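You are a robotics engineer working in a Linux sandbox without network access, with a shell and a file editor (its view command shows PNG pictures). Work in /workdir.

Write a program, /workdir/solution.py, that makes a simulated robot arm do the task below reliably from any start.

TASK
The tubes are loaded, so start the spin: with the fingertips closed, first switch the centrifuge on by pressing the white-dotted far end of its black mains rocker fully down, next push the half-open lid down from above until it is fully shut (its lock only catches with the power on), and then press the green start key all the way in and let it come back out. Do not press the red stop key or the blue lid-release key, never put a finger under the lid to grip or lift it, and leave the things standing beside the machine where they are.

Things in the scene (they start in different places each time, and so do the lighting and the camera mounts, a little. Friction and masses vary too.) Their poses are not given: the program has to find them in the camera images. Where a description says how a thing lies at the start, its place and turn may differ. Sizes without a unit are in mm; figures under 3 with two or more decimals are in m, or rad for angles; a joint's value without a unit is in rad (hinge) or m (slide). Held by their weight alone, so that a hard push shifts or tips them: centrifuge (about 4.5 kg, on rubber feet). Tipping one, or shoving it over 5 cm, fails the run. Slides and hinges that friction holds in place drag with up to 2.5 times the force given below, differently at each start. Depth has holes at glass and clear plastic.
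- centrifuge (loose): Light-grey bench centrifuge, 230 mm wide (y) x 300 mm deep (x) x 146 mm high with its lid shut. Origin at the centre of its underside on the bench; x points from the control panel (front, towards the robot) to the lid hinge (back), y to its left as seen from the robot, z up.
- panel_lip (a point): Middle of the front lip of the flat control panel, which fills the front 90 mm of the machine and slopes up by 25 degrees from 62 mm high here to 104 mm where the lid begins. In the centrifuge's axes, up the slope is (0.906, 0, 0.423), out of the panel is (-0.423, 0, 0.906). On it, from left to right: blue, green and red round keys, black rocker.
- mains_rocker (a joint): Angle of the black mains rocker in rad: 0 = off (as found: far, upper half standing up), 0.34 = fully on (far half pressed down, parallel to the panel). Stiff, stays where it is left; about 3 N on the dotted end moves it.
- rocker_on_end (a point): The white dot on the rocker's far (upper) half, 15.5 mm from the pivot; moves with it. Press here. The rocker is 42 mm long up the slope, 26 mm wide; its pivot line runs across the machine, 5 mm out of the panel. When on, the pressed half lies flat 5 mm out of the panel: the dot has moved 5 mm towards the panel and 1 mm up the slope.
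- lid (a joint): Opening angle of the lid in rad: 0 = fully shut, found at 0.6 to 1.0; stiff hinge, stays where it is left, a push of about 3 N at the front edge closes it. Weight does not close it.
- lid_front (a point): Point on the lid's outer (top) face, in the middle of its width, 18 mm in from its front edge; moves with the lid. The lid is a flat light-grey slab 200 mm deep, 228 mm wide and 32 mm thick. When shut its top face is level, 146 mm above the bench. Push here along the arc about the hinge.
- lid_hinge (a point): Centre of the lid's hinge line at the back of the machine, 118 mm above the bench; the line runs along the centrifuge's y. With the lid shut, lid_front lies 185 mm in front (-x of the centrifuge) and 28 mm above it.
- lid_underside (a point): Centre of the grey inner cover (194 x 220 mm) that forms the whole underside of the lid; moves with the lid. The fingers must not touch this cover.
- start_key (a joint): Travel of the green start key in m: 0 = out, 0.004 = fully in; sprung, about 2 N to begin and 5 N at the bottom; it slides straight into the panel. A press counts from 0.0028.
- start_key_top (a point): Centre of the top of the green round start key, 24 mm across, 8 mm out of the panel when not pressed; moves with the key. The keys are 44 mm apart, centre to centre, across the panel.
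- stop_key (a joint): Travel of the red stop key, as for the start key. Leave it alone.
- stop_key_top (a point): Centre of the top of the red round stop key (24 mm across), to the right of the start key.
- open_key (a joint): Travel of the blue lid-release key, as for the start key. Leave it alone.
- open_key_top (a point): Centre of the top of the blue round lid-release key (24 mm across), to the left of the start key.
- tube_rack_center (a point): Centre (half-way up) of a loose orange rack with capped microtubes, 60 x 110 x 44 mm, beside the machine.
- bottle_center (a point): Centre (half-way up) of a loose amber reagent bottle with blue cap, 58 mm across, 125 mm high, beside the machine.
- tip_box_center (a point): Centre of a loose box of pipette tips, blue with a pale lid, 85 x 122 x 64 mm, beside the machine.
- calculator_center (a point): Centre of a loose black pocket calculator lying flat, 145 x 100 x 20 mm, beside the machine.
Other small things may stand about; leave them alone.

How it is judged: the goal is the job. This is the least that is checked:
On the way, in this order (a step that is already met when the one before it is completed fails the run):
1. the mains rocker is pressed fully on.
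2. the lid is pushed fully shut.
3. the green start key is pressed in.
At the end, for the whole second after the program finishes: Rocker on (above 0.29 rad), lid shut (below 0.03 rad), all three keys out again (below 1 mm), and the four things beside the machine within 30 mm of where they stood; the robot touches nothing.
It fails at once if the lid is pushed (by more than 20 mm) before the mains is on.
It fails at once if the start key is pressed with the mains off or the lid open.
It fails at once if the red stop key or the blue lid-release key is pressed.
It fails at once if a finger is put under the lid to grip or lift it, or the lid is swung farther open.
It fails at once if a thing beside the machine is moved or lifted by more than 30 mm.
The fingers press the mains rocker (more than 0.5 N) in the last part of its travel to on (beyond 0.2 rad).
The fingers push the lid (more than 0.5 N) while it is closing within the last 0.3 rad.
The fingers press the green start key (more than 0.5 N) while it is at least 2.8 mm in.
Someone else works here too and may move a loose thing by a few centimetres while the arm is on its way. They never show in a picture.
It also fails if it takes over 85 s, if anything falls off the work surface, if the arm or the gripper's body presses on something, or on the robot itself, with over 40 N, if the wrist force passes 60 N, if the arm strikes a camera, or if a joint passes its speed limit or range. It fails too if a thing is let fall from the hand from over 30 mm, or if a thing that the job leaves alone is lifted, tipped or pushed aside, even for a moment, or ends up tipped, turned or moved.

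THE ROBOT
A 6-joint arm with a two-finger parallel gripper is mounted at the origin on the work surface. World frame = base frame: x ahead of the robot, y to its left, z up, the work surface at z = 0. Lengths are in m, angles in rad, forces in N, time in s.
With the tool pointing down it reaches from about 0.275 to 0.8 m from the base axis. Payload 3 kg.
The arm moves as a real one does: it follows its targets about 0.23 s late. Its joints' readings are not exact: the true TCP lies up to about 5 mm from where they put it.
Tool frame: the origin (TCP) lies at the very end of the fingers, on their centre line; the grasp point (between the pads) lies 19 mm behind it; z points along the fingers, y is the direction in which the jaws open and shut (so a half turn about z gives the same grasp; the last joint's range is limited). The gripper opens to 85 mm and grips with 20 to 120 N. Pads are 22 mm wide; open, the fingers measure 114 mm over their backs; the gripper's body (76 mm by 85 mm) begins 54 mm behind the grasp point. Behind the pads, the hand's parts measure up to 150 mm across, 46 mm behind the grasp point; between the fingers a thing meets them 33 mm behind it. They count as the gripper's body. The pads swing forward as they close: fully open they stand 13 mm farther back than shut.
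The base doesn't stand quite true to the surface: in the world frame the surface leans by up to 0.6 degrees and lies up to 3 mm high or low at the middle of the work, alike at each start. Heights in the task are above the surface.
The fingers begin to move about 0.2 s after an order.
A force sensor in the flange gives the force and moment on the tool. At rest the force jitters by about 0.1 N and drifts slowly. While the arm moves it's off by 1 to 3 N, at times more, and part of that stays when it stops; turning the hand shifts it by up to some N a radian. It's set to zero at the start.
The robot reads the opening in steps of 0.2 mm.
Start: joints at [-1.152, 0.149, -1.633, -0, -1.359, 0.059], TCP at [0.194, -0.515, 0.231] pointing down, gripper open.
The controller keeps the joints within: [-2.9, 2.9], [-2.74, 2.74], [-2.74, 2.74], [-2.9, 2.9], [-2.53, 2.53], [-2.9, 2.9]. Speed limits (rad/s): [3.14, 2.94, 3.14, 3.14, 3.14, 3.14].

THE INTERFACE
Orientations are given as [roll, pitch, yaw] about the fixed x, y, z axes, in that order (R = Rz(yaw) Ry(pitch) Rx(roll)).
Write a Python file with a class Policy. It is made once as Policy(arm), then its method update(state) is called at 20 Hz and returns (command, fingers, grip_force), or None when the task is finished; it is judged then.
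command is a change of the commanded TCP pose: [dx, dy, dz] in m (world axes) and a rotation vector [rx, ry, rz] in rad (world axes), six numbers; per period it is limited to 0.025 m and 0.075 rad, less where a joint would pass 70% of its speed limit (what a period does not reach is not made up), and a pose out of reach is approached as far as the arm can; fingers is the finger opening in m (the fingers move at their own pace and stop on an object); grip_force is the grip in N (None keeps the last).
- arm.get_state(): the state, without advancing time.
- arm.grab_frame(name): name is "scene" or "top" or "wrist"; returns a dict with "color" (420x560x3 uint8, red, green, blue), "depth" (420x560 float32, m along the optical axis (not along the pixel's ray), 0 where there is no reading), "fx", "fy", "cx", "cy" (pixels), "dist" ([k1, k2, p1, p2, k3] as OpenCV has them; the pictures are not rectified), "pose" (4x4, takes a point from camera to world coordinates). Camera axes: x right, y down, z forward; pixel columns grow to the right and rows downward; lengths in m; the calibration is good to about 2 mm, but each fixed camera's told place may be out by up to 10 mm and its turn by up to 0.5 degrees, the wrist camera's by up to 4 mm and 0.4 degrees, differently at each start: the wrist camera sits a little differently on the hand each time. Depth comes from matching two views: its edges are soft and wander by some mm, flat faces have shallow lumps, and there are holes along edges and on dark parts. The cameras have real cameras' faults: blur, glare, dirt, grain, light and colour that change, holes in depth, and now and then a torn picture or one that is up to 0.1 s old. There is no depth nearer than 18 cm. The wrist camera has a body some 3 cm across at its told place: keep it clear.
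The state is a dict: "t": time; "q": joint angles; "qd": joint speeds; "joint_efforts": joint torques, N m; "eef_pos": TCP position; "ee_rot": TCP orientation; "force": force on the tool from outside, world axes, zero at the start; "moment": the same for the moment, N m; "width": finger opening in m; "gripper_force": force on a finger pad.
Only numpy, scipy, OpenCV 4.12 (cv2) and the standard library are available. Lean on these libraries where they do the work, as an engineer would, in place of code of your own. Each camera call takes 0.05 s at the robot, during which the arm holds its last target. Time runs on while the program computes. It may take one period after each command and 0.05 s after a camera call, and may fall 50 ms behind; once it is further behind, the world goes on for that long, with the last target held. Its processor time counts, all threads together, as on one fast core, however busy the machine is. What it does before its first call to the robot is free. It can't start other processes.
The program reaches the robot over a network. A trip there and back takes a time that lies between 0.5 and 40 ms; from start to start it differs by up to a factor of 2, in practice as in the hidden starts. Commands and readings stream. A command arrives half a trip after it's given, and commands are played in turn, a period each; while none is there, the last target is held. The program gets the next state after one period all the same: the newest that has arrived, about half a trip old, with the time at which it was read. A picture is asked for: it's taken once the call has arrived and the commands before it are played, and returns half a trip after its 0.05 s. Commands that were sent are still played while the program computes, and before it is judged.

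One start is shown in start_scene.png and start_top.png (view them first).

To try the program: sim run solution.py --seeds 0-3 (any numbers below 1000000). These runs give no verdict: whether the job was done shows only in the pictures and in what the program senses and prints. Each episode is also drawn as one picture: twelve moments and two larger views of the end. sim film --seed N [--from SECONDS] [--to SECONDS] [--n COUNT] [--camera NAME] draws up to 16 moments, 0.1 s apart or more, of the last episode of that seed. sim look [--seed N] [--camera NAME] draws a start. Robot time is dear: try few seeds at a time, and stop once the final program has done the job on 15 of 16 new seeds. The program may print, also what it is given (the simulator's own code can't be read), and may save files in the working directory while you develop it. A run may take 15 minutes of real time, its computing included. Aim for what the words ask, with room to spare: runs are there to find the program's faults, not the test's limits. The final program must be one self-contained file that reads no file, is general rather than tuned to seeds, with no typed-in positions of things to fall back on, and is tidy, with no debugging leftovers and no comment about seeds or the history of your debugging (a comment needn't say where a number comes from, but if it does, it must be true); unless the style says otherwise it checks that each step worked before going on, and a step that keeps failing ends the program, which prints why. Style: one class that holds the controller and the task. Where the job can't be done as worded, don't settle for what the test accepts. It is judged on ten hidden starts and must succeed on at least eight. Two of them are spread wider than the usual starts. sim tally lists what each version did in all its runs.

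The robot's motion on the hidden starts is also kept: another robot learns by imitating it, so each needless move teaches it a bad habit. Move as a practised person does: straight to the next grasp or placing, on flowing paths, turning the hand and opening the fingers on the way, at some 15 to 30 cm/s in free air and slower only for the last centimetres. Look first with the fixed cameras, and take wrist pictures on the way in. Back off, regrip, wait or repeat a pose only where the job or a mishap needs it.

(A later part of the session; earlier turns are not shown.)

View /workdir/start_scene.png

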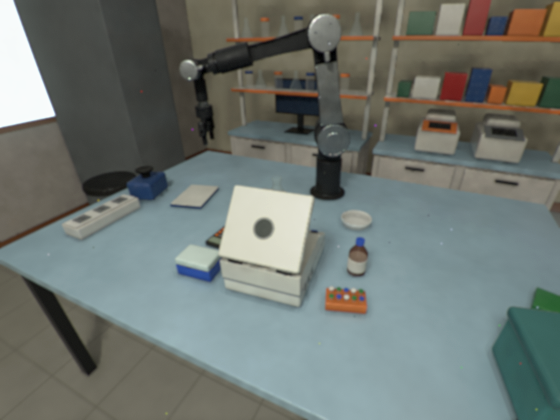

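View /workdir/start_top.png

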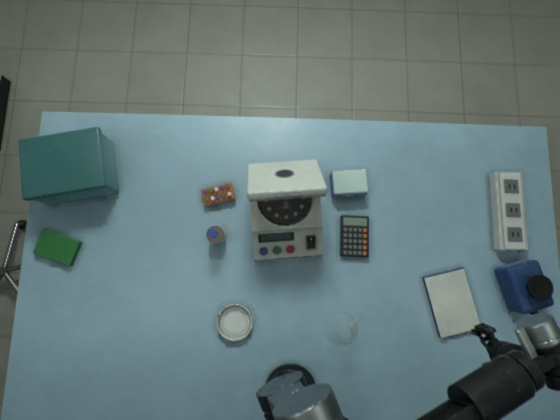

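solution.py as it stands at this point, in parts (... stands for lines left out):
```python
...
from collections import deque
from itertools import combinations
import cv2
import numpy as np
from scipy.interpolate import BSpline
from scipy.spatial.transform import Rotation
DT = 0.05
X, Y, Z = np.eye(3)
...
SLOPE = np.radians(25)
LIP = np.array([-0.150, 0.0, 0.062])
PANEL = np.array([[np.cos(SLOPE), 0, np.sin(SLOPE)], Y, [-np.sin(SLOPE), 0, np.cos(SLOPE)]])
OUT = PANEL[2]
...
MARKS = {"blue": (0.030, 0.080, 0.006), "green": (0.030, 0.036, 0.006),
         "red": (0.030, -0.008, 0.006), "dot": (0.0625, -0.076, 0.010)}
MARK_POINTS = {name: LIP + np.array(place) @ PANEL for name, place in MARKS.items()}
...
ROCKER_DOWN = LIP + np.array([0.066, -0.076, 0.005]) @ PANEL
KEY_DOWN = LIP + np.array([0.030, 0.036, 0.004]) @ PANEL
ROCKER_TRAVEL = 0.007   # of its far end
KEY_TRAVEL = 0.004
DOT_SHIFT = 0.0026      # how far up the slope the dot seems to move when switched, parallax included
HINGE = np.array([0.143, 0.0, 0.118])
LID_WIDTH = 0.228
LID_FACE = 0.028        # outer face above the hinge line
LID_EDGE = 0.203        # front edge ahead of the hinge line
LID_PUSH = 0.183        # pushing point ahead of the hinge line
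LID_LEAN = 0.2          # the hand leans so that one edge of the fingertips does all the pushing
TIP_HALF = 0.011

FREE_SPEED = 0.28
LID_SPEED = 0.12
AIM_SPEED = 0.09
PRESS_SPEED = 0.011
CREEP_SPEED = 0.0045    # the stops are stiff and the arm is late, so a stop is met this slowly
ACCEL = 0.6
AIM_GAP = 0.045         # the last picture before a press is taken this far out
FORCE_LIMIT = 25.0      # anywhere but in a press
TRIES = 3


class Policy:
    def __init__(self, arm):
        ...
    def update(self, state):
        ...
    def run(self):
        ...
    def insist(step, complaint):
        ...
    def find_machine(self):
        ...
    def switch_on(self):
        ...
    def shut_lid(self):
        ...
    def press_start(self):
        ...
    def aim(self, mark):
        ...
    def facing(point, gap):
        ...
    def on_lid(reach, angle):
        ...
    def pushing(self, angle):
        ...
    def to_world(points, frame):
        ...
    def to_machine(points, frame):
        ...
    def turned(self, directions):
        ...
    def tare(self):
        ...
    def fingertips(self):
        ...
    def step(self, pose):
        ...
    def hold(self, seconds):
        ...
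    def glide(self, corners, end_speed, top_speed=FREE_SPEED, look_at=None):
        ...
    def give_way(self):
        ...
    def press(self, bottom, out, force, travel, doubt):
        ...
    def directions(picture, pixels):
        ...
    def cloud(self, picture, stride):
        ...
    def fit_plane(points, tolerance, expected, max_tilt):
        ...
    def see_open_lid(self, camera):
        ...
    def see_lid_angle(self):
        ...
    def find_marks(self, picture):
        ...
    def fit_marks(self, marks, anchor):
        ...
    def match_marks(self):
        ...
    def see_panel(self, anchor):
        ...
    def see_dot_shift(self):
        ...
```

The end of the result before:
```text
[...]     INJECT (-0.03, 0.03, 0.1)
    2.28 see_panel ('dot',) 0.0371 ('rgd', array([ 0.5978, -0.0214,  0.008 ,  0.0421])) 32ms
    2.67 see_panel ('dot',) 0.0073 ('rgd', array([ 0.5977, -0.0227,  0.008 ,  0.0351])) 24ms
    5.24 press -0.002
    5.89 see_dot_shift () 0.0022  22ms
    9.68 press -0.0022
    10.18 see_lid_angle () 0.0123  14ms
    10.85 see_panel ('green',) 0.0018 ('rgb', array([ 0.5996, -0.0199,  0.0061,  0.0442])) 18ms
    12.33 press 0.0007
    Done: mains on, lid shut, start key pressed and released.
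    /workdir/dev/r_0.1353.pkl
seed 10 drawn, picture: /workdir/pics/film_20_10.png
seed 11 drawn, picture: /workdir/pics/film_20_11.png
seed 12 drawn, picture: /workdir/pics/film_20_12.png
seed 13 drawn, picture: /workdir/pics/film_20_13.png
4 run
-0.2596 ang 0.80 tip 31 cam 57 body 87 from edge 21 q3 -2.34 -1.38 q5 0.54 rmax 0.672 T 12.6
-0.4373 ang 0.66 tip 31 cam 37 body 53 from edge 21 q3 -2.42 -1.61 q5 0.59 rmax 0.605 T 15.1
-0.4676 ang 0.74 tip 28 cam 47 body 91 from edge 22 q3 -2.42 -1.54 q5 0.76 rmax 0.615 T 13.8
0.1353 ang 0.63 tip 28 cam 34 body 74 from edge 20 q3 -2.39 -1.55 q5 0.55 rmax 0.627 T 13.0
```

```bash
cd /workdir; sed -i 's/^AIM_GAP = 0.045 /AIM_GAP = 0.055 /' solution.py
cat > dev/inject2.py <<'E'

_p=Policy.press
def _p2(s,bottom,out,force,*a,**k):
    d=s.__dict__.setdefault('done',set())
    if force not in d:
        d.add(force);print('press cut short');yield from s.hold(.3);return None
    return (yield from _p(s,bottom,out,force,*a,**k))
Policy.press=_p2
E
cat solution.py dev/tail.py dev/inject2.py > dev/inj.py; rm dev/r_* dev/l_*; sim run dev/inj.py --seeds 14-14; python3 dev/ana.py dev/r_*; cat solution.py
```

View /workdir/pics/a.png

```text
seed 14: ran (21.27 s)
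  peaks (forces smoothed over 0.04 s; joint_speed as a share of its limit): {'wrist_N': 24.18, 'joint_speed': 0.34}
  printed:
    0.00 see_open_lid ('top',) [ 0.5499 -0.1341  0.3955  0.848 ]  16ms
    0.00 see_open_lid ('scene',) [ 0.5514 -0.1427  0.3947  0.8515]  15ms
    1.84 see_panel ('dot',) 0.0088 ('rgd', array([ 0.5541, -0.1447,  0.005 ,  0.4044])) 35ms
    2.22 see_panel ('dot',) 0.0015 ('rgd', array([ 0.5548, -0.1463,  0.005 ,  0.3946])) 37ms
    press cut short
    3.59 see_dot_shift () -0.0008  34ms
    Check failed: the mains rocker did not go fully on
    3.73 see_panel ('dot',) 0.0004 ('rgd', array([ 0.5553, -0.1466,  0.005 ,  0.3932])) 39ms
    4.11 see_panel ('dot',) 0.0003 ('rgd', array([ 0.5548, -0.1463,  0.005 ,  0.3946])) 32ms
    6.43 press -0.0009
    7.08 see_dot_shift () 0.0021  35ms
    press cut short
    10.76 see_lid_angle () 0.0462  9ms
    11.43 see_panel ('green',) 0.0021 ('rgbd', array([ 0.5561, -0.1424,  0.0042,  0.4097])) 29ms
    Check failed: the lid did not shut
    14.22 press -0.0014
    14.72 see_lid_angle () 0.0105  11ms
    15.35 see_panel ('green',) 0.0004 ('rgb', array([ 0.5564, -0.143 ,  0.0042,  0.4018])) 29ms
    press cut short
    Check failed: the start key did not go fully in
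    17.43 see_panel ('green',) 0.0009 ('rgb', array([ 0.5558, -0.1438,  0.0042,  0.4011])) 30ms
    19.15 press 0.0002
    Done: mains on, lid shut, start key pressed and released.
    /workdir/dev/r_0.3951.pkl
seed 14 drawn, picture: /workdir/pics/film_21_14.png
1 run
0.3951 ang 0.85 tip 28 cam 66 body 91 from edge 22 q3 -2.25 -1.47 q5 0.81 rmax 0.624 T 19.8
"""Start a bench centrifuge: mains rocker on, lid shut, green start key.

The fixed cameras find the machine by its sloping lid; the wrist camera corrects that on the
way in from the keys and the rocker's dot; the wrist force tells when each press has bottomed.

Paths are planned in the centrifuge's own frame, so a new sighting bends the path under way.
A hand pose in that frame is [x, y, z, lean, turn]: lean tips the hand from the vertical
towards the robot, turn is its yaw from the machine's x axis.
"""
from collections import deque
from itertools import combinations

import cv2
import numpy as np
from scipy.interpolate import BSpline
from scipy.spatial.transform import Rotation

DT = 0.05
X, Y, Z = np.eye(3)

# The panel: its lip, and its axes (up the slope, to the left, out of the panel) as rows.
SLOPE = np.radians(25)
LIP = np.array([-0.150, 0.0, 0.062])
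PANEL = np.array([[np.cos(SLOPE), 0, np.sin(SLOPE)], Y, [-np.sin(SLOPE), 0, np.cos(SLOPE)]])
OUT = PANEL[2]
# What the wrist camera looks for, in panel axes. A key's outline includes some of its side.
MARKS = {"blue": (0.030, 0.080, 0.006), "green": (0.030, 0.036, 0.006),
         "red": (0.030, -0.008, 0.006), "dot": (0.0625, -0.076, 0.010)}
MARK_POINTS = {name: LIP + np.array(place) @ PANEL for name, place in MARKS.items()}
# Where the fingertips are when a press has bottomed. On the rocker they cover the dot but sit
# a little beyond it, clear of the near half, which rises.
ROCKER_DOWN = LIP + np.array([0.066, -0.076, 0.005]) @ PANEL
KEY_DOWN = LIP + np.array([0.030, 0.036, 0.004]) @ PANEL
ROCKER_TRAVEL = 0.007   # of its far end
KEY_TRAVEL = 0.004
DOT_SHIFT = 0.0026      # how far up the slope the dot seems to move when switched, parallax included

HINGE = np.array([0.143, 0.0, 0.118])
LID_WIDTH = 0.228
LID_FACE = 0.028        # outer face above the hinge line
LID_EDGE = 0.203        # front edge ahead of the hinge line
LID_PUSH = 0.183        # pushing point ahead of the hinge line
LID_LEAN = 0.2          # the hand leans so that one edge of the fingertips does all the pushing
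TIP_HALF = 0.011

FREE_SPEED = 0.28
LID_SPEED = 0.12
AIM_SPEED = 0.09
PRESS_SPEED = 0.011
CREEP_SPEED = 0.0045    # the stops are stiff and the arm is late, so a stop is met this slowly
ACCEL = 0.6
AIM_GAP = 0.055         # the last picture before a press is taken this far out
FORCE_LIMIT = 25.0      # anywhere but in a press
TRIES = 3


class Policy:
    def __init__(self, arm):
        self.arm = arm
        self.state = None
        self.forces = deque(maxlen=5)
        self.zero = np.zeros(3)     # the force reading with nothing touched
        self.guard_from = 0.0       # the force guard rests while a press is being released
        self.bench_up = Z           # the bench's normal as the scene camera has it
        self.seen = None            # newest estimate of the machine's [x, y, z, yaw]
        self.frame = None           # the estimate steered by, which eases towards self.seen
        self.level = -np.inf        # the machine's z: as seen at first, as felt after the rocker
        self.level_felt = False
        self.lid_angle = None
        self.pose = None            # commanded hand pose in the machine's frame
        self.target = None          # the same in the world: (position, rotation)
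        self.speed = 0.0
        self.steps = self.run()

    def update(self, state):
        self.state = state
        self.forces.append(np.array(state["force"]))
        command = next(self.steps, None)
        return None if command is None else (command, 0.0, 60.0)

    # ------------------------------------------------------------------ the task

    def run(self):
        try:
            yield from self.find_machine()
            yield from self.insist(self.switch_on, "the mains rocker did not go fully on")
            yield from self.insist(self.shut_lid, "the lid did not shut")
            yield from self.insist(self.press_start, "the start key did not go fully in")
            print("Done: mains on, lid shut, start key pressed and released.")
        except RuntimeError as error:
            print("Stopped:", error)

    @staticmethod
    def insist(step, complaint):
        for _ in range(TRIES):
            if (yield from step()):
                return
            print("Check failed:", complaint)
        raise RuntimeError(f"{complaint} in {TRIES} tries")

    def find_machine(self):
        for _ in range(2 * TRIES):
            views = [v for v in map(self.see_open_lid, ("top", "scene")) if v is not None]
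            if views and np.all(np.ptp(views, axis=0) < [0.05, 0.05, 0.1, 0.1]):
                break
            yield np.zeros(6)
        else:
            raise RuntimeError("the fixed cameras do not show the centrifuge's open lid")
        x, y, yaw, self.lid_angle = np.mean(views, axis=0)
        self.seen = np.array([x, y, 0.0, yaw])
        self.frame = self.seen.copy()
        self.target = np.array(self.state["eef_pos"]), Rotation.from_euler("xyz", self.state["ee_rot"])
        self.pose = np.r_[self.fingertips(), 0.0, self.state["ee_rot"][2] - yaw]

    def switch_on(self):
        way = [self.facing(ROCKER_DOWN, 0.09), self.facing(ROCKER_DOWN, AIM_GAP)]
        if np.linalg.norm(self.pose[:3] - ROCKER_DOWN) > 0.2:
            high = self.facing(ROCKER_DOWN, 0.16)
            way = [high + (self.pose - high) * [0.25, 0.25, 0, 0.25, 0.25], high] + way
        yield from self.glide(way, AIM_SPEED, look_at=0.06)
        yield from self.aim("dot")
        yield from self.glide([self.facing(ROCKER_DOWN, ROCKER_TRAVEL + 0.004)], PRESS_SPEED)
        self.tare()
        height = yield from self.press(ROCKER_DOWN, OUT, 11.0, ROCKER_TRAVEL, doubt=0.002)
        yield from self.glide([self.facing(ROCKER_DOWN, 0.115)], 0.22)
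        shift = self.see_dot_shift()
        if height is None or abs(height) > 0.008 or (shift is not None and shift < 0.4 * DOT_SHIFT):
            return False
        self.seen[:3] += height * self.turned(OUT)
        self.level, self.level_felt = self.seen[2], True
        return True

    def shut_lid(self):
        angle = max(self.lid_angle, 0.1)
        edge = self.on_lid(LID_EDGE, angle)
        front = np.r_[self.pose[0] - 0.012, 0.7 * self.pose[1], max(edge[2], self.pose[2]), LID_LEAN + 0.1, 0.0]
        above = np.r_[edge[0] - 0.035, 0.0, edge[2] + 0.05, LID_LEAN, 0.0]
        yield from self.glide([front, above, self.pushing(angle + 0.19), self.pushing(angle + 0.05)], 0.08)
        self.tare()
        arc = [self.pushing(a) for a in np.linspace(angle, 0.025, 16)]
        yield from self.glide(arc, PRESS_SPEED, top_speed=LID_SPEED)
        height = yield from self.press(self.pushing(0.0)[:3], Z, 13.0, 0.0, doubt=0.0)
        yield from self.glide([self.pose + [0, 0, 0.025, 0, 0], self.pose + [-0.05, 0.012, 0.03, 0.1, 0]], 0.18)
        angle = self.see_lid_angle()
        if height is not None and abs(height) < 0.008 and (angle is None or angle < 0.035):
            return True
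        if angle is not None:
            self.lid_angle = angle
        yield from self.glide([self.facing(KEY_DOWN, 0.11)], 0.0)
        yield from self.aim("green")
        return False

    def press_start(self):
        yield from self.glide([self.facing(KEY_DOWN, 0.10), self.facing(KEY_DOWN, AIM_GAP)], AIM_SPEED)
        yield from self.aim("green")
        yield from self.glide([self.facing(KEY_DOWN, KEY_TRAVEL + 0.003)], PRESS_SPEED)
        self.tare()
        height = yield from self.press(KEY_DOWN, OUT, 8.0, KEY_TRAVEL, doubt=0.0015)
        yield from self.glide([self.facing(KEY_DOWN, 0.06)], 0.0)
        return height is not None and abs(height) < 0.003

    def aim(self, mark):
        """Go on at once if a wrist picture confirms the aim at `mark`.

        If it shows the aim to be off, line up and look again. If two pictures running show
        nothing, find the panel again from farther out.
        """
        blind = False
        for _ in range(3 * TRIES):
            error = self.see_panel(mark)
            if error is not None and error < 0.008:
                return
            if error is None and blind:
                here = self.pose
                yield from self.glide([self.facing(LIP + 0.04 * PANEL[0], 0.19)], 0.0)
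                yield from self.hold(0.25)
                self.see_panel(mark)
                yield from self.glide([here + np.r_[0.06 * OUT, 0, 0], here], 0.0)
            blind = error is None and not blind
            yield from self.hold(0.35)
        raise RuntimeError("the wrist camera cannot confirm where the panel is")

    @staticmethod
    def facing(point, gap):
        """The hand pose square to the panel, `gap` out from `point`."""
        return np.r_[point + gap * OUT, SLOPE, 0.0]

    @staticmethod
    def on_lid(reach, angle):
        """The point of the lid's outer face that lies `reach` ahead of the hinge when shut."""
        return HINGE + Rotation.from_rotvec(angle * Y).apply([-reach, 0.0, LID_FACE])

    def pushing(self, angle):
        """The hand pose that puts the near edge of the fingertips on the lid."""
        tip = TIP_HALF * np.array([np.cos(LID_LEAN), 0.0, np.sin(LID_LEAN)])
        return np.r_[self.on_lid(LID_PUSH, angle) + tip, LID_LEAN, 0.0]

    # ------------------------------------------------------------------ motion

    @staticmethod
    def to_world(points, frame):
        return Rotation.from_rotvec(frame[3] * Z).apply(points) + frame[:3]

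    @staticmethod
    def to_machine(points, frame):
        return Rotation.from_rotvec(-frame[3] * Z).apply(points - frame[:3])

    def turned(self, directions):
        """World directions from the machine's."""
        return Rotation.from_rotvec(self.seen[3] * Z).apply(directions)

    def tare(self):
        self.zero = np.median(self.forces, axis=0)

    def fingertips(self):
        return self.to_machine(np.array(self.state["eef_pos"]), self.frame)

    def step(self, pose):
        """The command for one period, which takes the hand's target to `pose`."""
        self.frame += np.clip(0.35 * (self.seen - self.frame), [-0.005] * 3 + [-0.02], [0.005] * 3 + [0.02])
        self.pose = np.array(pose)
        position = self.to_world(self.pose[:3], self.frame)
        rotation = Rotation.from_euler("xyz", [np.pi, -pose[3], self.frame[3] + pose[4]])
        command = np.r_[position - self.target[0], (rotation * self.target[1].inv()).as_rotvec()]
        self.target = position, rotation
        return command

    def hold(self, seconds):
        self.speed = 0.0
        for _ in range(round(seconds / DT)):
            yield self.step(self.pose)

    def glide(self, corners, end_speed, top_speed=FREE_SPEED, look_at=None):
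        """Follow the B-spline from here round `corners` to the last of them.

        With `look_at`, a wrist picture corrects the path that far before its end.
        """
        control = np.array([self.pose, *corners])
        degree = min(3, len(corners))
        knots = np.r_[[0.0] * degree, np.linspace(0, 1, len(control) - degree + 1), [1.0] * degree]
        path = BSpline(knots, control, degree)(np.linspace(0, 1, 200))
        moves = np.diff(path * [1, 1, 1, 0.1, 0.1], axis=0)
        lengths = np.linalg.norm(moves, axis=1) + 1e-9
        along = np.r_[0.0, np.cumsum(lengths)]
        bend = np.linalg.norm(np.diff(moves / lengths[:, None], axis=0), axis=1) / lengths[1:]
        limit = np.r_[self.speed ** 2, np.minimum(top_speed ** 2, 1.5 * ACCEL / (bend + 1e-6)), end_speed ** 2]
        speeds = np.sqrt(np.min(limit + 2 * ACCEL * np.abs(along[:, None] - along), axis=1))
        times = np.r_[0.0, np.cumsum(2 * lengths / (speeds[1:] + speeds[:-1]))]
        for t in np.linspace(0, times[-1], max(1, round(times[-1] / DT)) + 1)[1:]:
            yield self.step([np.interp(t, times, column) for column in path.T])
            if self.state["t"] > self.guard_from and np.linalg.norm(self.forces[-1] - self.zero) > FORCE_LIMIT:
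                yield from self.give_way()
                raise RuntimeError("the hand ran into something")
            if look_at is not None and along[-1] - np.interp(t, times, along) < look_at:
                self.see_panel("dot")
                look_at = None
        self.speed = speeds[-1]

    def give_way(self):
        """Draw back from an unexpected contact, along the force."""
        force = self.forces[-1] - self.zero
        away = self.to_machine(self.state["eef_pos"] + 0.015 * force / np.linalg.norm(force), self.frame)
        for _ in range(8):
            yield self.step(self.pose + np.r_[np.clip(away - self.pose[:3], -0.014, 0.014), 0, 0])

    def press(self, bottom, out, force, travel, doubt):
        """Press against `out` until `force` shows a stop, expected at `bottom` give or take `doubt`.

        Returns the stop's height above `bottom`, or None if there was none. A first touch
        foretells the stop, `travel` farther on, in time to slow down for it.
        """
        self.speed = 0.0
        touched = False
        while True:
            height = (self.fingertips() - bottom) @ out
            ordered = (self.pose[:3] - bottom) @ out
            felt = (self.forces[-1] - self.zero) @ self.turned(out)
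            if felt > force or ordered < -0.012:
                self.guard_from = self.state["t"] + 0.8
                return height if felt > force else None
            if travel and not touched and felt > 2.0 and height < travel + 0.008:
                touched = True
                doubt = max(doubt, height - travel + 0.001)
            speed = PRESS_SPEED if ordered > doubt else CREEP_SPEED
            yield self.step(self.pose - np.r_[speed * DT * out, 0, 0])

    # ------------------------------------------------------------------ vision

    @staticmethod
    def directions(picture, pixels):
        """World directions through `pixels`, of unit length along the optical axis."""
        matrix = np.array([[picture["fx"], 0, picture["cx"]], [0, picture["fy"], picture["cy"]], [0, 0, 1]])
        flat = cv2.undistortPoints(np.float32(pixels).reshape(-1, 1, 2), matrix, np.array(picture["dist"]))
        return np.c_[flat.reshape(-1, 2), np.ones(len(flat))] @ picture["pose"][:3, :3].T

    def cloud(self, picture, stride):
        """World points and their pixels, for every `stride`-th pixel that has depth."""
        depth = picture["depth"][::stride, ::stride]
        rows, cols = np.nonzero(depth > 0)
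        pixels = stride * np.c_[cols, rows]
        if not len(pixels):
            return np.empty((0, 3)), pixels
        return picture["pose"][:3, 3] + self.directions(picture, pixels) * depth[rows, cols, None], pixels

    @staticmethod
    def fit_plane(points, tolerance, expected, max_tilt):
        """RANSAC plane facing about as `expected`: (centre, normal, inlier mask), or None."""
        if len(points) < 100:
            return None
        rng = np.random.default_rng(0)
        a, b, c = points[rng.integers(len(points), size=(3, 150))]
        normals = np.cross(b - a, c - a)
        normals /= np.linalg.norm(normals, axis=1, keepdims=True) + 1e-12
        sample = points[::len(points) // 600 + 1]
        votes = (np.abs(sample @ normals.T - np.sum(normals * a, axis=1)) < tolerance).sum(axis=0)
        votes[np.abs(normals @ expected) < np.cos(max_tilt)] = 0
        centre, normal = a[votes.argmax()], normals[votes.argmax()]
        for _ in range(3):
            inliers = np.abs((points - centre) @ normal) < tolerance
            if not votes.any() or inliers.sum() < 80:
                return None
            centre = points[inliers].mean(axis=0)
            normal = np.linalg.eigh(np.cov(points[inliers].T))[1][:, 0]
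        return centre, normal * np.sign(normal @ expected), inliers

    def see_open_lid(self, camera):
        """The machine's [x, y, yaw] and its lid angle from a fixed camera, or None."""
        points, _ = self.cloud(self.arm.grab_frame(camera), 3)
        points = points[(np.abs(points[:, 0] - 0.65) < 0.35) & (np.abs(points[:, 1]) < 0.5)]
        bench = self.fit_plane(points[np.abs(points[:, 2]) < 0.035], 0.007, Z, 0.1)
        if bench is None:
            return None
        floor, up, _ = bench
        if camera == "scene":
            self.bench_up = up
        points = points[np.abs((points - floor) @ up - 0.25) < 0.09]
        lid = self.fit_plane(points, 0.006, (X + Z) / np.sqrt(2), 0.8)
        if lid is None:
            return None
        centre, normal, inliers = lid
        left = np.cross(up, normal)
        left /= np.linalg.norm(left)
        across = (points[inliers] - centre) @ left
        low, high = np.percentile(across[np.abs(across - np.median(across)) < 0.16], [1, 99])
        angle = np.arccos(normal @ up)
        if abs(high - low - LID_WIDTH) > 0.035 or not 0.3 < angle < 1.3:
            return None
        rise = np.cross(normal, left)
        hinge = centre + 0.5 * (low + high) * left - LID_FACE * normal
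        hinge -= rise * ((hinge - floor) @ up - HINGE[2]) / (rise @ up)
        ahead = np.cross(left, up)
        return np.r_[(hinge - HINGE[0] * ahead)[:2], np.arctan2(ahead[1], ahead[0]), angle]

    def see_lid_angle(self):
        """The lid's angle from the scene camera, which looks at its outer face, or None."""
        points, _ = self.cloud(self.arm.grab_frame("scene"), 3)
        local = self.to_machine(points, self.frame)
        near = np.all(np.abs(local - [0.05, 0.0, 0.225]) < [0.085, 0.10, 0.105], axis=1)
        ahead = self.turned(X)
        lid = self.fit_plane(points[near], 0.005, 0.48 * ahead + 0.88 * Z, 0.7)
        if lid is None:
            return None
        return np.arcsin(lid[1] @ ahead) - np.arcsin(self.bench_up @ ahead)

    def find_marks(self, picture):
        """Candidates for the keys and the dot in a wrist picture: [(name, world point)]."""
        points, pixels = self.cloud(picture, 5)
        local = (self.to_machine(points, self.seen) - LIP) @ PANEL.T
        near = np.all(np.abs(local - [0.05, 0.0, 0.0]) < [0.07, 0.14, 0.035], axis=1)
        axes = self.turned(PANEL)
        panel = self.fit_plane(points[near], 0.002, axes[2], 0.2)
        if panel is None:
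            return []
        centre, normal, inliers = panel
        cols, rows = pixels[near][inliers].T
        white = np.percentile(picture["color"][rows, cols], 65, axis=0)
        image = (cv2.blur(picture["color"], (3, 3)) + np.float32(8)) / np.float32(white + 8)
        red, green, blue = cv2.split(image)
        strengths = {"red": (red / np.maximum(green, blue), (1.15, 1.5)),
                     "green": (green / np.maximum(red, blue), (1.08, 1.25)),
                     "blue": (blue / np.maximum(red, green), (1.15, 1.5)),
                     "dot": (green, (0.3, 0.5, 0.75))}
        eye = picture["pose"][:3, 3]
        scale = picture["fx"] / ((centre - eye) @ picture["pose"][:3, 2])
        found = []
        for name, (strength, levels) in strengths.items():
            radius, slack = (0.003, 0.0011) if name == "dot" else (0.0125, 0.002)
            for level in levels:
                outlines, _ = cv2.findContours(np.uint8(strength > level), cv2.RETR_LIST, cv2.CHAIN_APPROX_SIMPLE)
                for outline in outlines:
                    u, v, width, height = cv2.boundingRect(outline)
                    if not 1.0 < width / (radius * scale) < 3.2 or min(u, v) < 2 \
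                            or u + width > image.shape[1] - 2 or v + height > image.shape[0] - 2:
                        continue
                    if name == "dot":
                        around = green[max(v - 6, 0):v + height + 6, max(u - 6, 0):u + width + 6]
                        if np.median(around) > 0.6 * green[v + height // 2, u + width // 2]:
                            continue
                    rays = self.directions(picture, cv2.convexHull(outline))
                    rim = eye + rays * (((centre - eye) @ normal + MARKS[name][2]) / (rays @ normal))[:, None]
                    flat = np.float32(1000 * (rim - centre) @ axes[:2].T)
                    middle, size = cv2.minEnclosingCircle(flat)
                    if abs(size / 1000 - radius) < slack and cv2.contourArea(flat) > 0.7 * np.pi * size ** 2:
                        point = rim.mean(axis=0) + (np.array(middle) - flat.mean(axis=0)) / 1000 @ axes[:2]
                        if not any(name == n and np.linalg.norm(point - p) < 0.003 for n, p in found):
                            found.append((name, point))
        return found

    def fit_marks(self, marks, anchor):
        """The machine's frame that best explains `marks` ({name: world point}), above all `anchor`."""
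        ours = np.array([MARK_POINTS[name] for name in marks])
        theirs = np.array(list(marks.values()))
        a, b = ((p - p.mean(axis=0))[:, :2] @ [1, 1j] for p in (ours, theirs))
        frame = np.r_[0.0, 0.0, 0.0, np.angle(np.vdot(a, b)) if len(marks) > 1 else self.seen[3]]
        weights = [5.0 if name == anchor else 1.0 for name in marks]
        frame[:3] = np.average(theirs - self.to_world(ours, frame), axis=0, weights=weights)
        return frame

    def match_marks(self):
        """The largest set of marks in a new wrist picture that fits the panel's layout.

        Failing that, a lone mark near its expected place.
        """
        found = self.find_marks(self.arm.grab_frame("wrist"))
        best = {}
        for (first, p), (second, q) in combinations(found, 2):
            spacing = np.linalg.norm(MARK_POINTS[first] - MARK_POINTS[second])
            if first == second or abs(np.linalg.norm(p - q) - spacing) > 0.004:
                continue
            frame = self.fit_marks({first: p, second: q}, None)
            marks = {name: point for name, point in found
                     if np.linalg.norm(self.to_world(MARK_POINTS[name], frame) - point) < 0.005}
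            if abs(frame[3] - self.seen[3]) < 0.35 and len(marks) > max(len(best), 1):
                best = marks
        near = [(name, point) for name, point in found
                if np.linalg.norm(self.to_world(MARK_POINTS[name], self.seen) - point) < 0.055]
        return best or (dict(near) if len(near) == 1 else {})

    def see_panel(self, anchor):
        """Correct the machine's pose from a wrist picture, most exactly at the mark `anchor`.

        Returns how far the hand's aim was off along the panel, or None if it was not recognised.
        """
        marks = self.match_marks()
        if not marks:
            return None
        self.seen = self.fit_marks(marks, anchor)
        if not self.level_felt:     # an old picture taken on the way in puts the panel too low
            self.level = max(self.level, self.seen[2])
        self.seen[:3] += self.turned(OUT) * (self.level - self.seen[2]) / OUT[2]
        place = MARK_POINTS[anchor]
        return np.linalg.norm(PANEL[:2] @ (self.to_machine(self.to_world(place, self.seen), self.frame) - place))

    def see_dot_shift(self):
        """How far up the slope from its off position the dot appears, or None if unseen."""
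        marks = self.match_marks()
        if "dot" not in marks or "red" not in marks:
            return None
        return (marks["dot"] - marks["red"]) @ self.turned(PANEL[0]) - (MARKS["dot"][0] - MARKS["red"][0])
```

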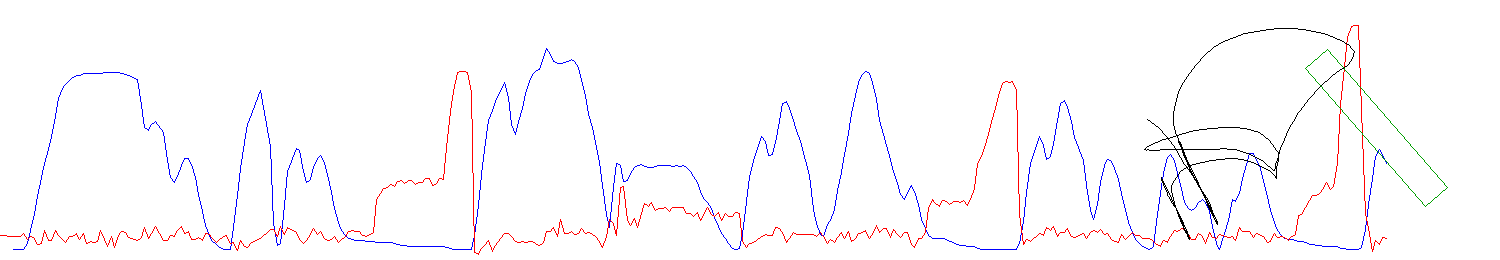

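```bash
cd /workdir; python3 - <<'E'
s=open('solution.py').read()
s=s.replace('error is not None and error < 0.008','error is not None and error < AIM_TOLERANCE')
s=s.replace('FORCE_LIMIT = 25.0','AIM_TOLERANCE = 0.0055\nFORCE_LIMIT = 25.0')
s=s.replace('''        """Press against `out` until `force` shows a stop, expected at `bottom` give or take `doubt`.

        Returns the stop's height above `bottom`, or None if there was none. A first touch
        foretells the stop, `travel` farther on, in time to slow down for it.
''','''        """Press against `out` until `force` shows a stop; return its height above `bottom`, or None.

        The hand slows down `doubt` above `bottom`, or sooner if a first touch foretells a
        higher stop, `travel` farther on.
''')
open('solution.py','w').write(s)
E
sim run solution.py --seeds 100-107
```

```text
seed 100: ran (14.05 s)
  peaks (forces smoothed over 0.04 s; joint_speed as a share of its limit): {'wrist_N': 29.13, 'joint_speed': 0.32}
  printed:
    Done: mains on, lid shut, start key pressed and released.
seed 101: ran (13.96 s)
  peaks (forces smoothed over 0.04 s; joint_speed as a share of its limit): {'wrist_N': 24.83, 'joint_speed': 0.28}
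  printed:
    Done: mains on, lid shut, start key pressed and released.
seed 102: ran (13.9 s)
  peaks (forces smoothed over 0.04 s; joint_speed as a share of its limit): {'wrist_N': 25.01, 'joint_speed': 0.32}
  printed:
    Done: mains on, lid shut, start key pressed and released.
seed 103: ran (13.85 s)
  peaks (forces smoothed over 0.04 s; joint_speed as a share of its limit): {'wrist_N': 24.61, 'joint_speed': 0.29}
  printed:
    Done: mains on, lid shut, start key pressed and released.
seed 104: ran (14.6 s)
  peaks (forces smoothed over 0.04 s; joint_speed as a share of its limit): {'wrist_N': 23.89, 'joint_speed': 0.32}
  printed:
    Done: mains on, lid shut, start key pressed and released.
seed 105: ran (14.6 s)
  peaks (forces smoothed over 0.04 s; joint_speed as a share of its limit): {'wrist_N': 22.86, 'joint_speed': 0.32}
  printed:
    Done: mains on, lid shut, start key pressed and released.
seed 106: ran (14.77 s)
  peaks (forces smoothed over 0.04 s; joint_speed as a share of its limit): {'wrist_N': 25.73, 'joint_speed': 0.3}
  printed:
    Done: mains on, lid shut, start key pressed and released.
seed 107: ran (13.81 s)
  peaks (forces smoothed over 0.04 s; joint_speed as a share of its limit): {'wrist_N': 26.58, 'joint_speed': 0.3}
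  printed:
    Done: mains on, lid shut, start key pressed and released.
seed 100 drawn, picture: /workdir/pics/film_29_100.png
seed 101 drawn, picture: /workdir/pics/film_29_101.png
seed 102 drawn, picture: /workdir/pics/film_29_102.png
seed 103 drawn, picture: /workdir/pics/film_29_103.png
seed 104 drawn, picture: /workdir/pics/film_29_104.png
seed 105 drawn, picture: /workdir/pics/film_29_105.png
seed 106 drawn, picture: /workdir/pics/film_29_106.png
seed 107 drawn, picture: /workdir/pics/film_29_107.png
8 run
```

```bash
cd /workdir; sim run solution.py --seeds 108-115 | grep -v drawn; cat > dev/mont.py <<'E'
import cv2,glob,numpy as np
for k,rg in enumerate((range(100,108),range(108,116))):
    T=[]
    for s in rg:
        im=cv2.imread(glob.glob('pics/film_*_%d.png'%s)[0])
        a,b=im[:225,:300],im[450:675,900:]
        r=lambda x:cv2.resize(x[60:200,50:250],(400,280),interpolation=cv2.INTER_CUBIC)
        d=cv2.absdiff(r(a),r(b))*3
        t=np.hstack([r(a),d,cv2.resize(im[675:,:600],(373,280))]);cv2.putText(t,str(s),(5,25),0,.8,(0,255,255),2);T.append(t)
    cv2.imwrite('pics/m%d.png'%k,np.vstack([np.hstack(T[i:i+2]) for i in range(0,8,2)]))
E
python3 dev/mont.py; sim tally
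```

View /workdir/pics/m0.png

View /workdir/pics/m1.png

```text
seed 108: ran (13.12 s)
  peaks (forces smoothed over 0.04 s; joint_speed as a share of its limit): {'wrist_N': 24.8, 'joint_speed': 0.33}
  printed:
    Done: mains on, lid shut, start key pressed and released.
seed 109: ran (14.65 s)
  peaks (forces smoothed over 0.04 s; joint_speed as a share of its limit): {'wrist_N': 24.61, 'joint_speed': 0.34}
  printed:
    Done: mains on, lid shut, start key pressed and released.
seed 110: ran (13.82 s)
  peaks (forces smoothed over 0.04 s; joint_speed as a share of its limit): {'wrist_N': 24.4, 'joint_speed': 0.29}
  printed:
    Done: mains on, lid shut, start key pressed and released.
seed 111: ran (14.47 s)
  peaks (forces smoothed over 0.04 s; joint_speed as a share of its limit): {'wrist_N': 27.44, 'joint_speed': 0.3}
  printed:
    Done: mains on, lid shut, start key pressed and released.
seed 112: ran (14.06 s)
  peaks (forces smoothed over 0.04 s; joint_speed as a share of its limit): {'wrist_N': 26.29, 'joint_speed': 0.32}
  printed:
    Done: mains on, lid shut, start key pressed and released.
seed 113: ran (14.7 s)
  peaks (forces smoothed over 0.04 s; joint_speed as a share of its limit): {'wrist_N': 25.64, 'joint_speed': 0.27}
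  printed:
    Done: mains on, lid shut, start key pressed and released.
seed 114: ran (13.47 s)
  peaks (forces smoothed over 0.04 s; joint_speed as a share of its limit): {'wrist_N': 28.28, 'joint_speed': 0.3}
  printed:
    Done: mains on, lid shut, start key pressed and released.
seed 115: ran (13.37 s)
  peaks (forces smoothed over 0.04 s; joint_speed as a share of its limit): {'wrist_N': 27.92, 'joint_speed': 0.28}
  printed:
    Done: mains on, lid shut, start key pressed and released.
8 run
version 1, dev/probe0.py: 6 runs, on seeds 0-5; peak wrist force 0 N, highest fall 0 mm, largest shift of a thing to be left alone 0 mm
version 2, dev/probe1.py: 4 runs, on seeds 1-4; peak wrist force 1 N, highest fall 0 mm, largest shift of a thing to be left alone 0 mm
version 3, dev/dbg.py: 1 runs, on seeds 5; peak wrist force 62 N, highest fall 0 mm, largest shift of a thing to be left alone 0 mm
version 4, dev/dbg.py: 1 runs, on seeds 5; peak wrist force 25 N, highest fall 0 mm, largest shift of a thing to be left alone 0 mm
version 5, dev/dbg.py: 4 runs, on seeds 6-9; peak wrist force 27 N, highest fall 0 mm, largest shift of a thing to be left alone 0 mm
version 6, dev/inj.py: 4 runs, on seeds 10-13; peak wrist force 27 N, highest fall 0 mm, largest shift of a thing to be left alone 0 mm
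version 7, dev/inj.py: 1 runs, on seeds 14; peak wrist force 24 N, highest fall 0 mm, largest shift of a thing to be left alone 0 mm
version 8, solution.py as it stands: 16 runs, on seeds 100-115; peak wrist force 29 N, highest fall 0 mm, largest shift of a thing to be left alone 0 mm
```

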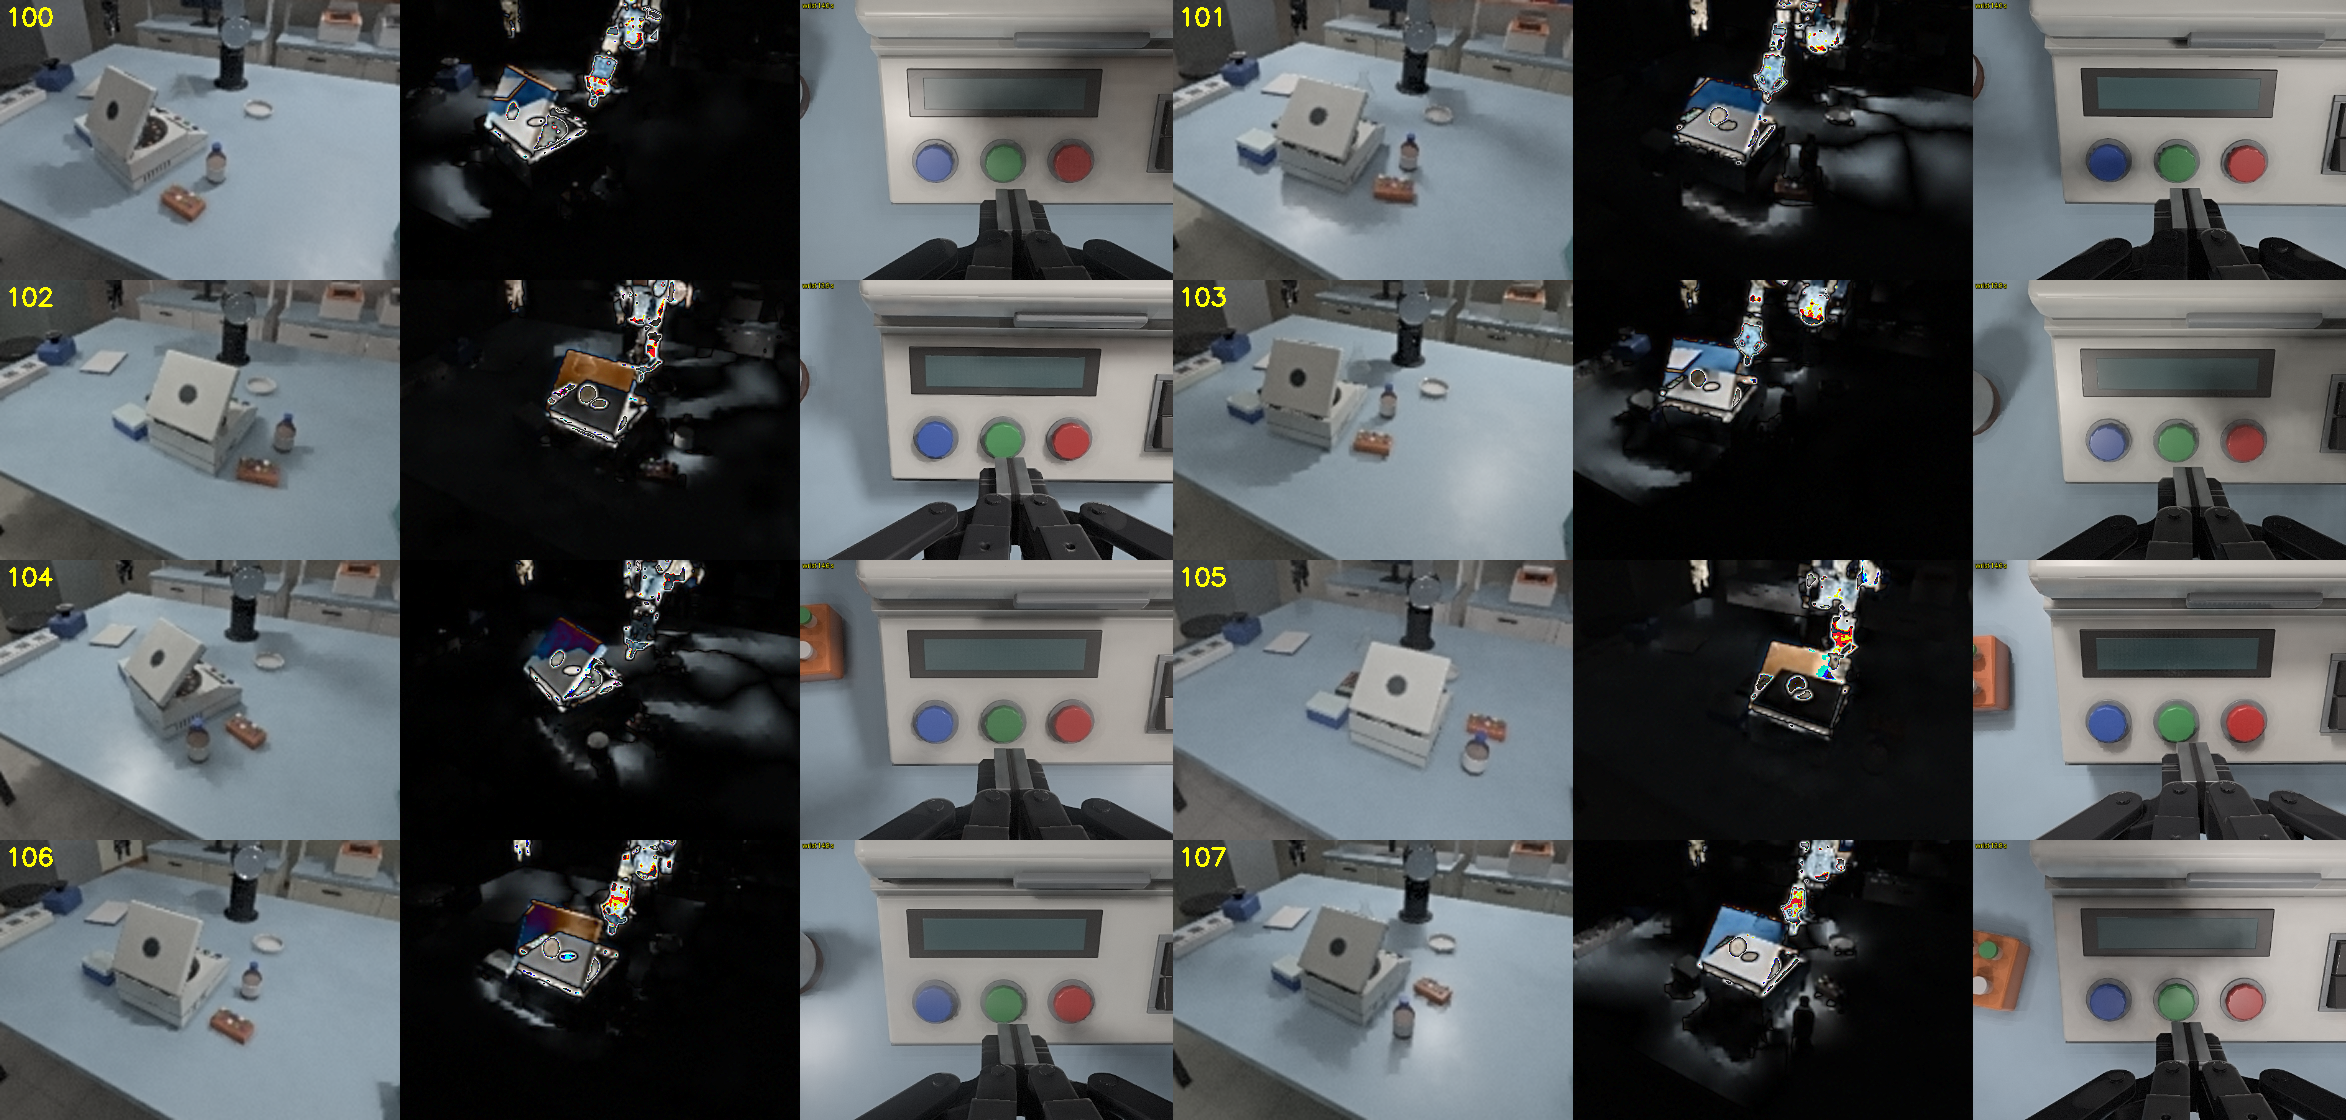

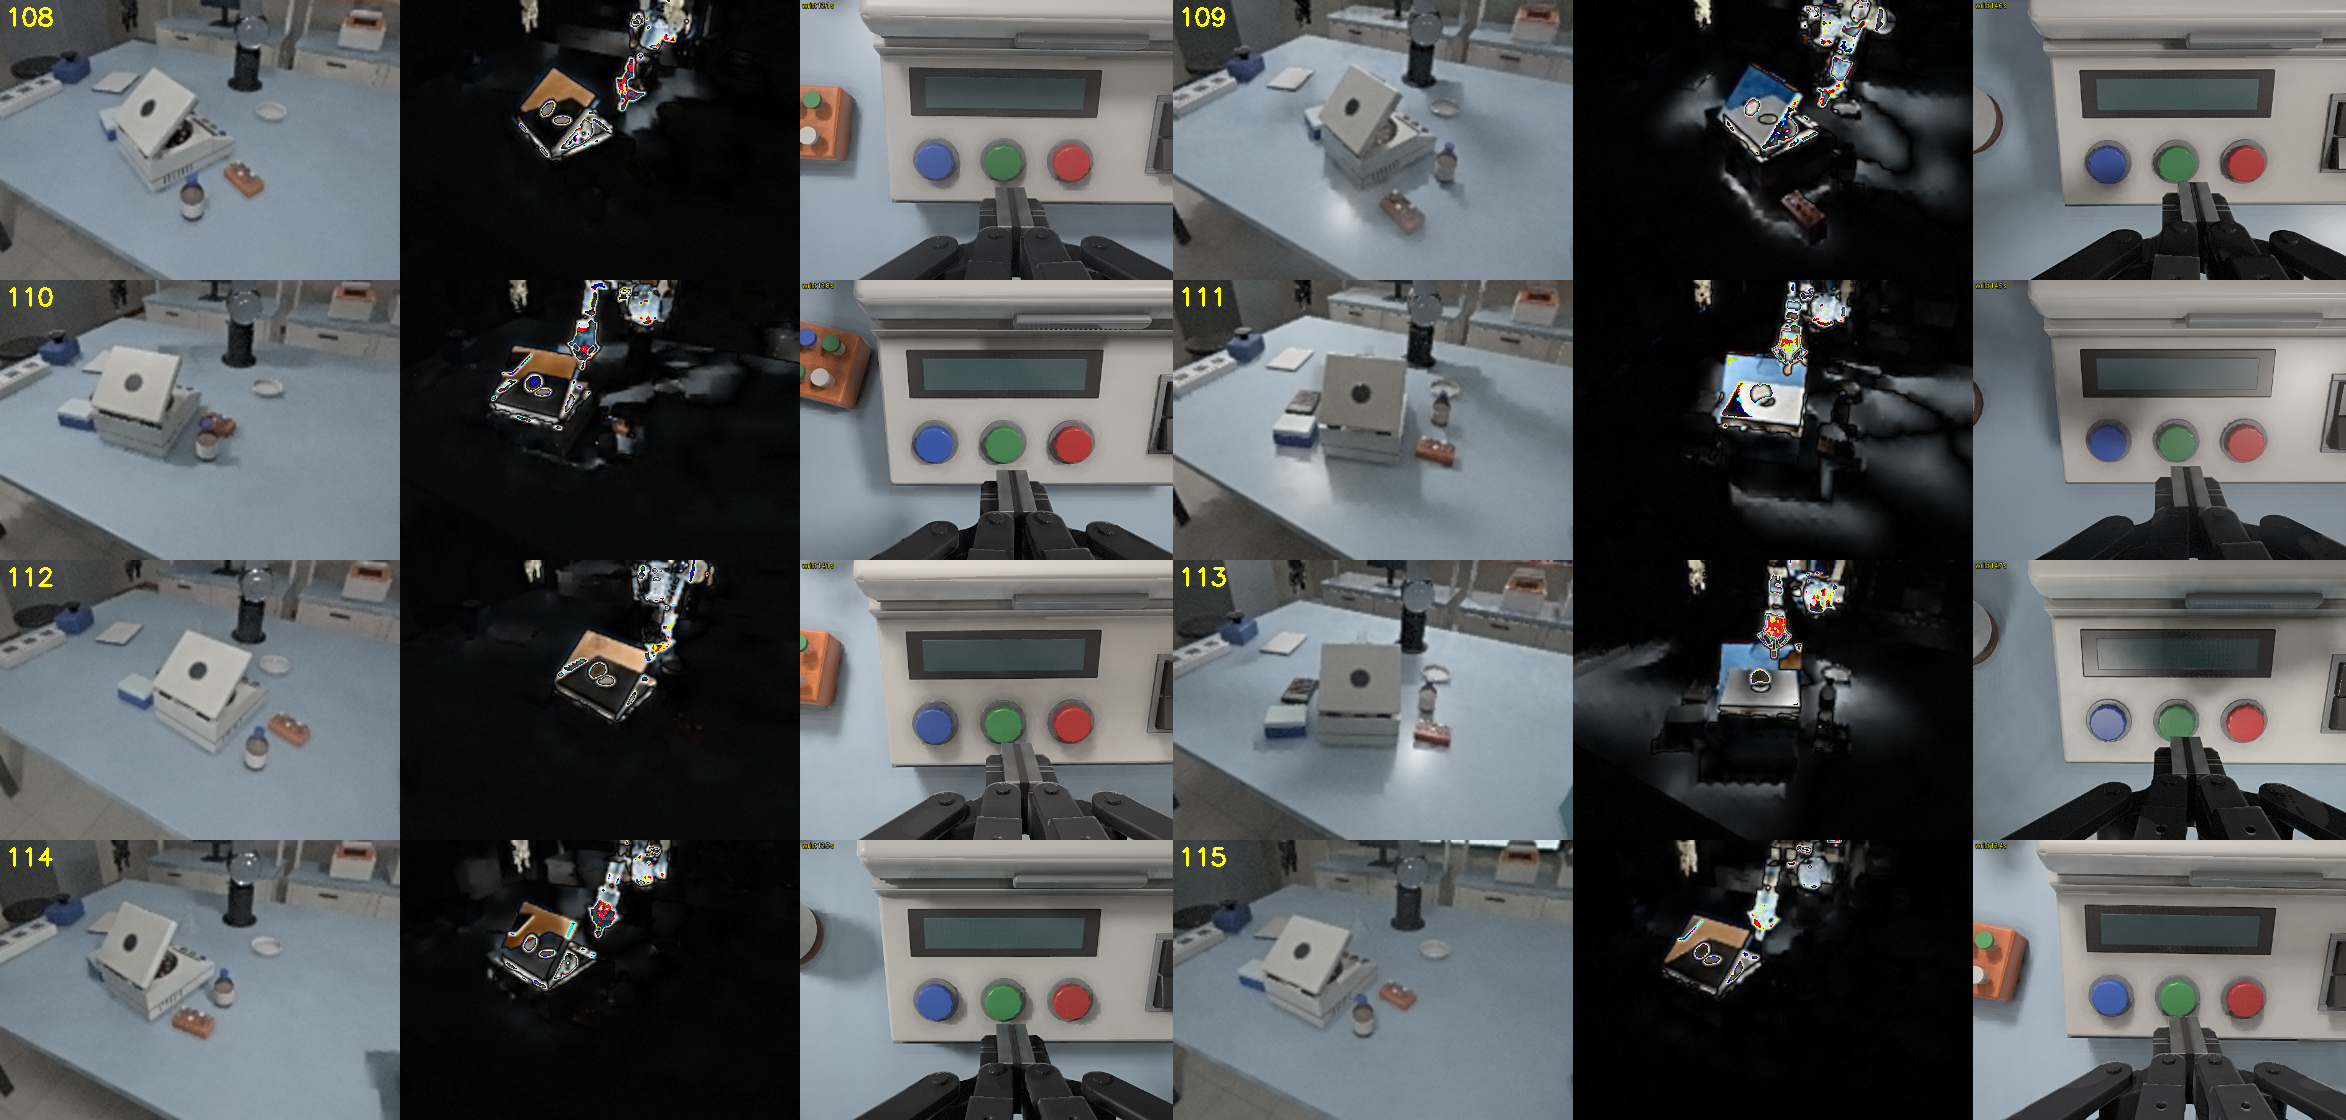

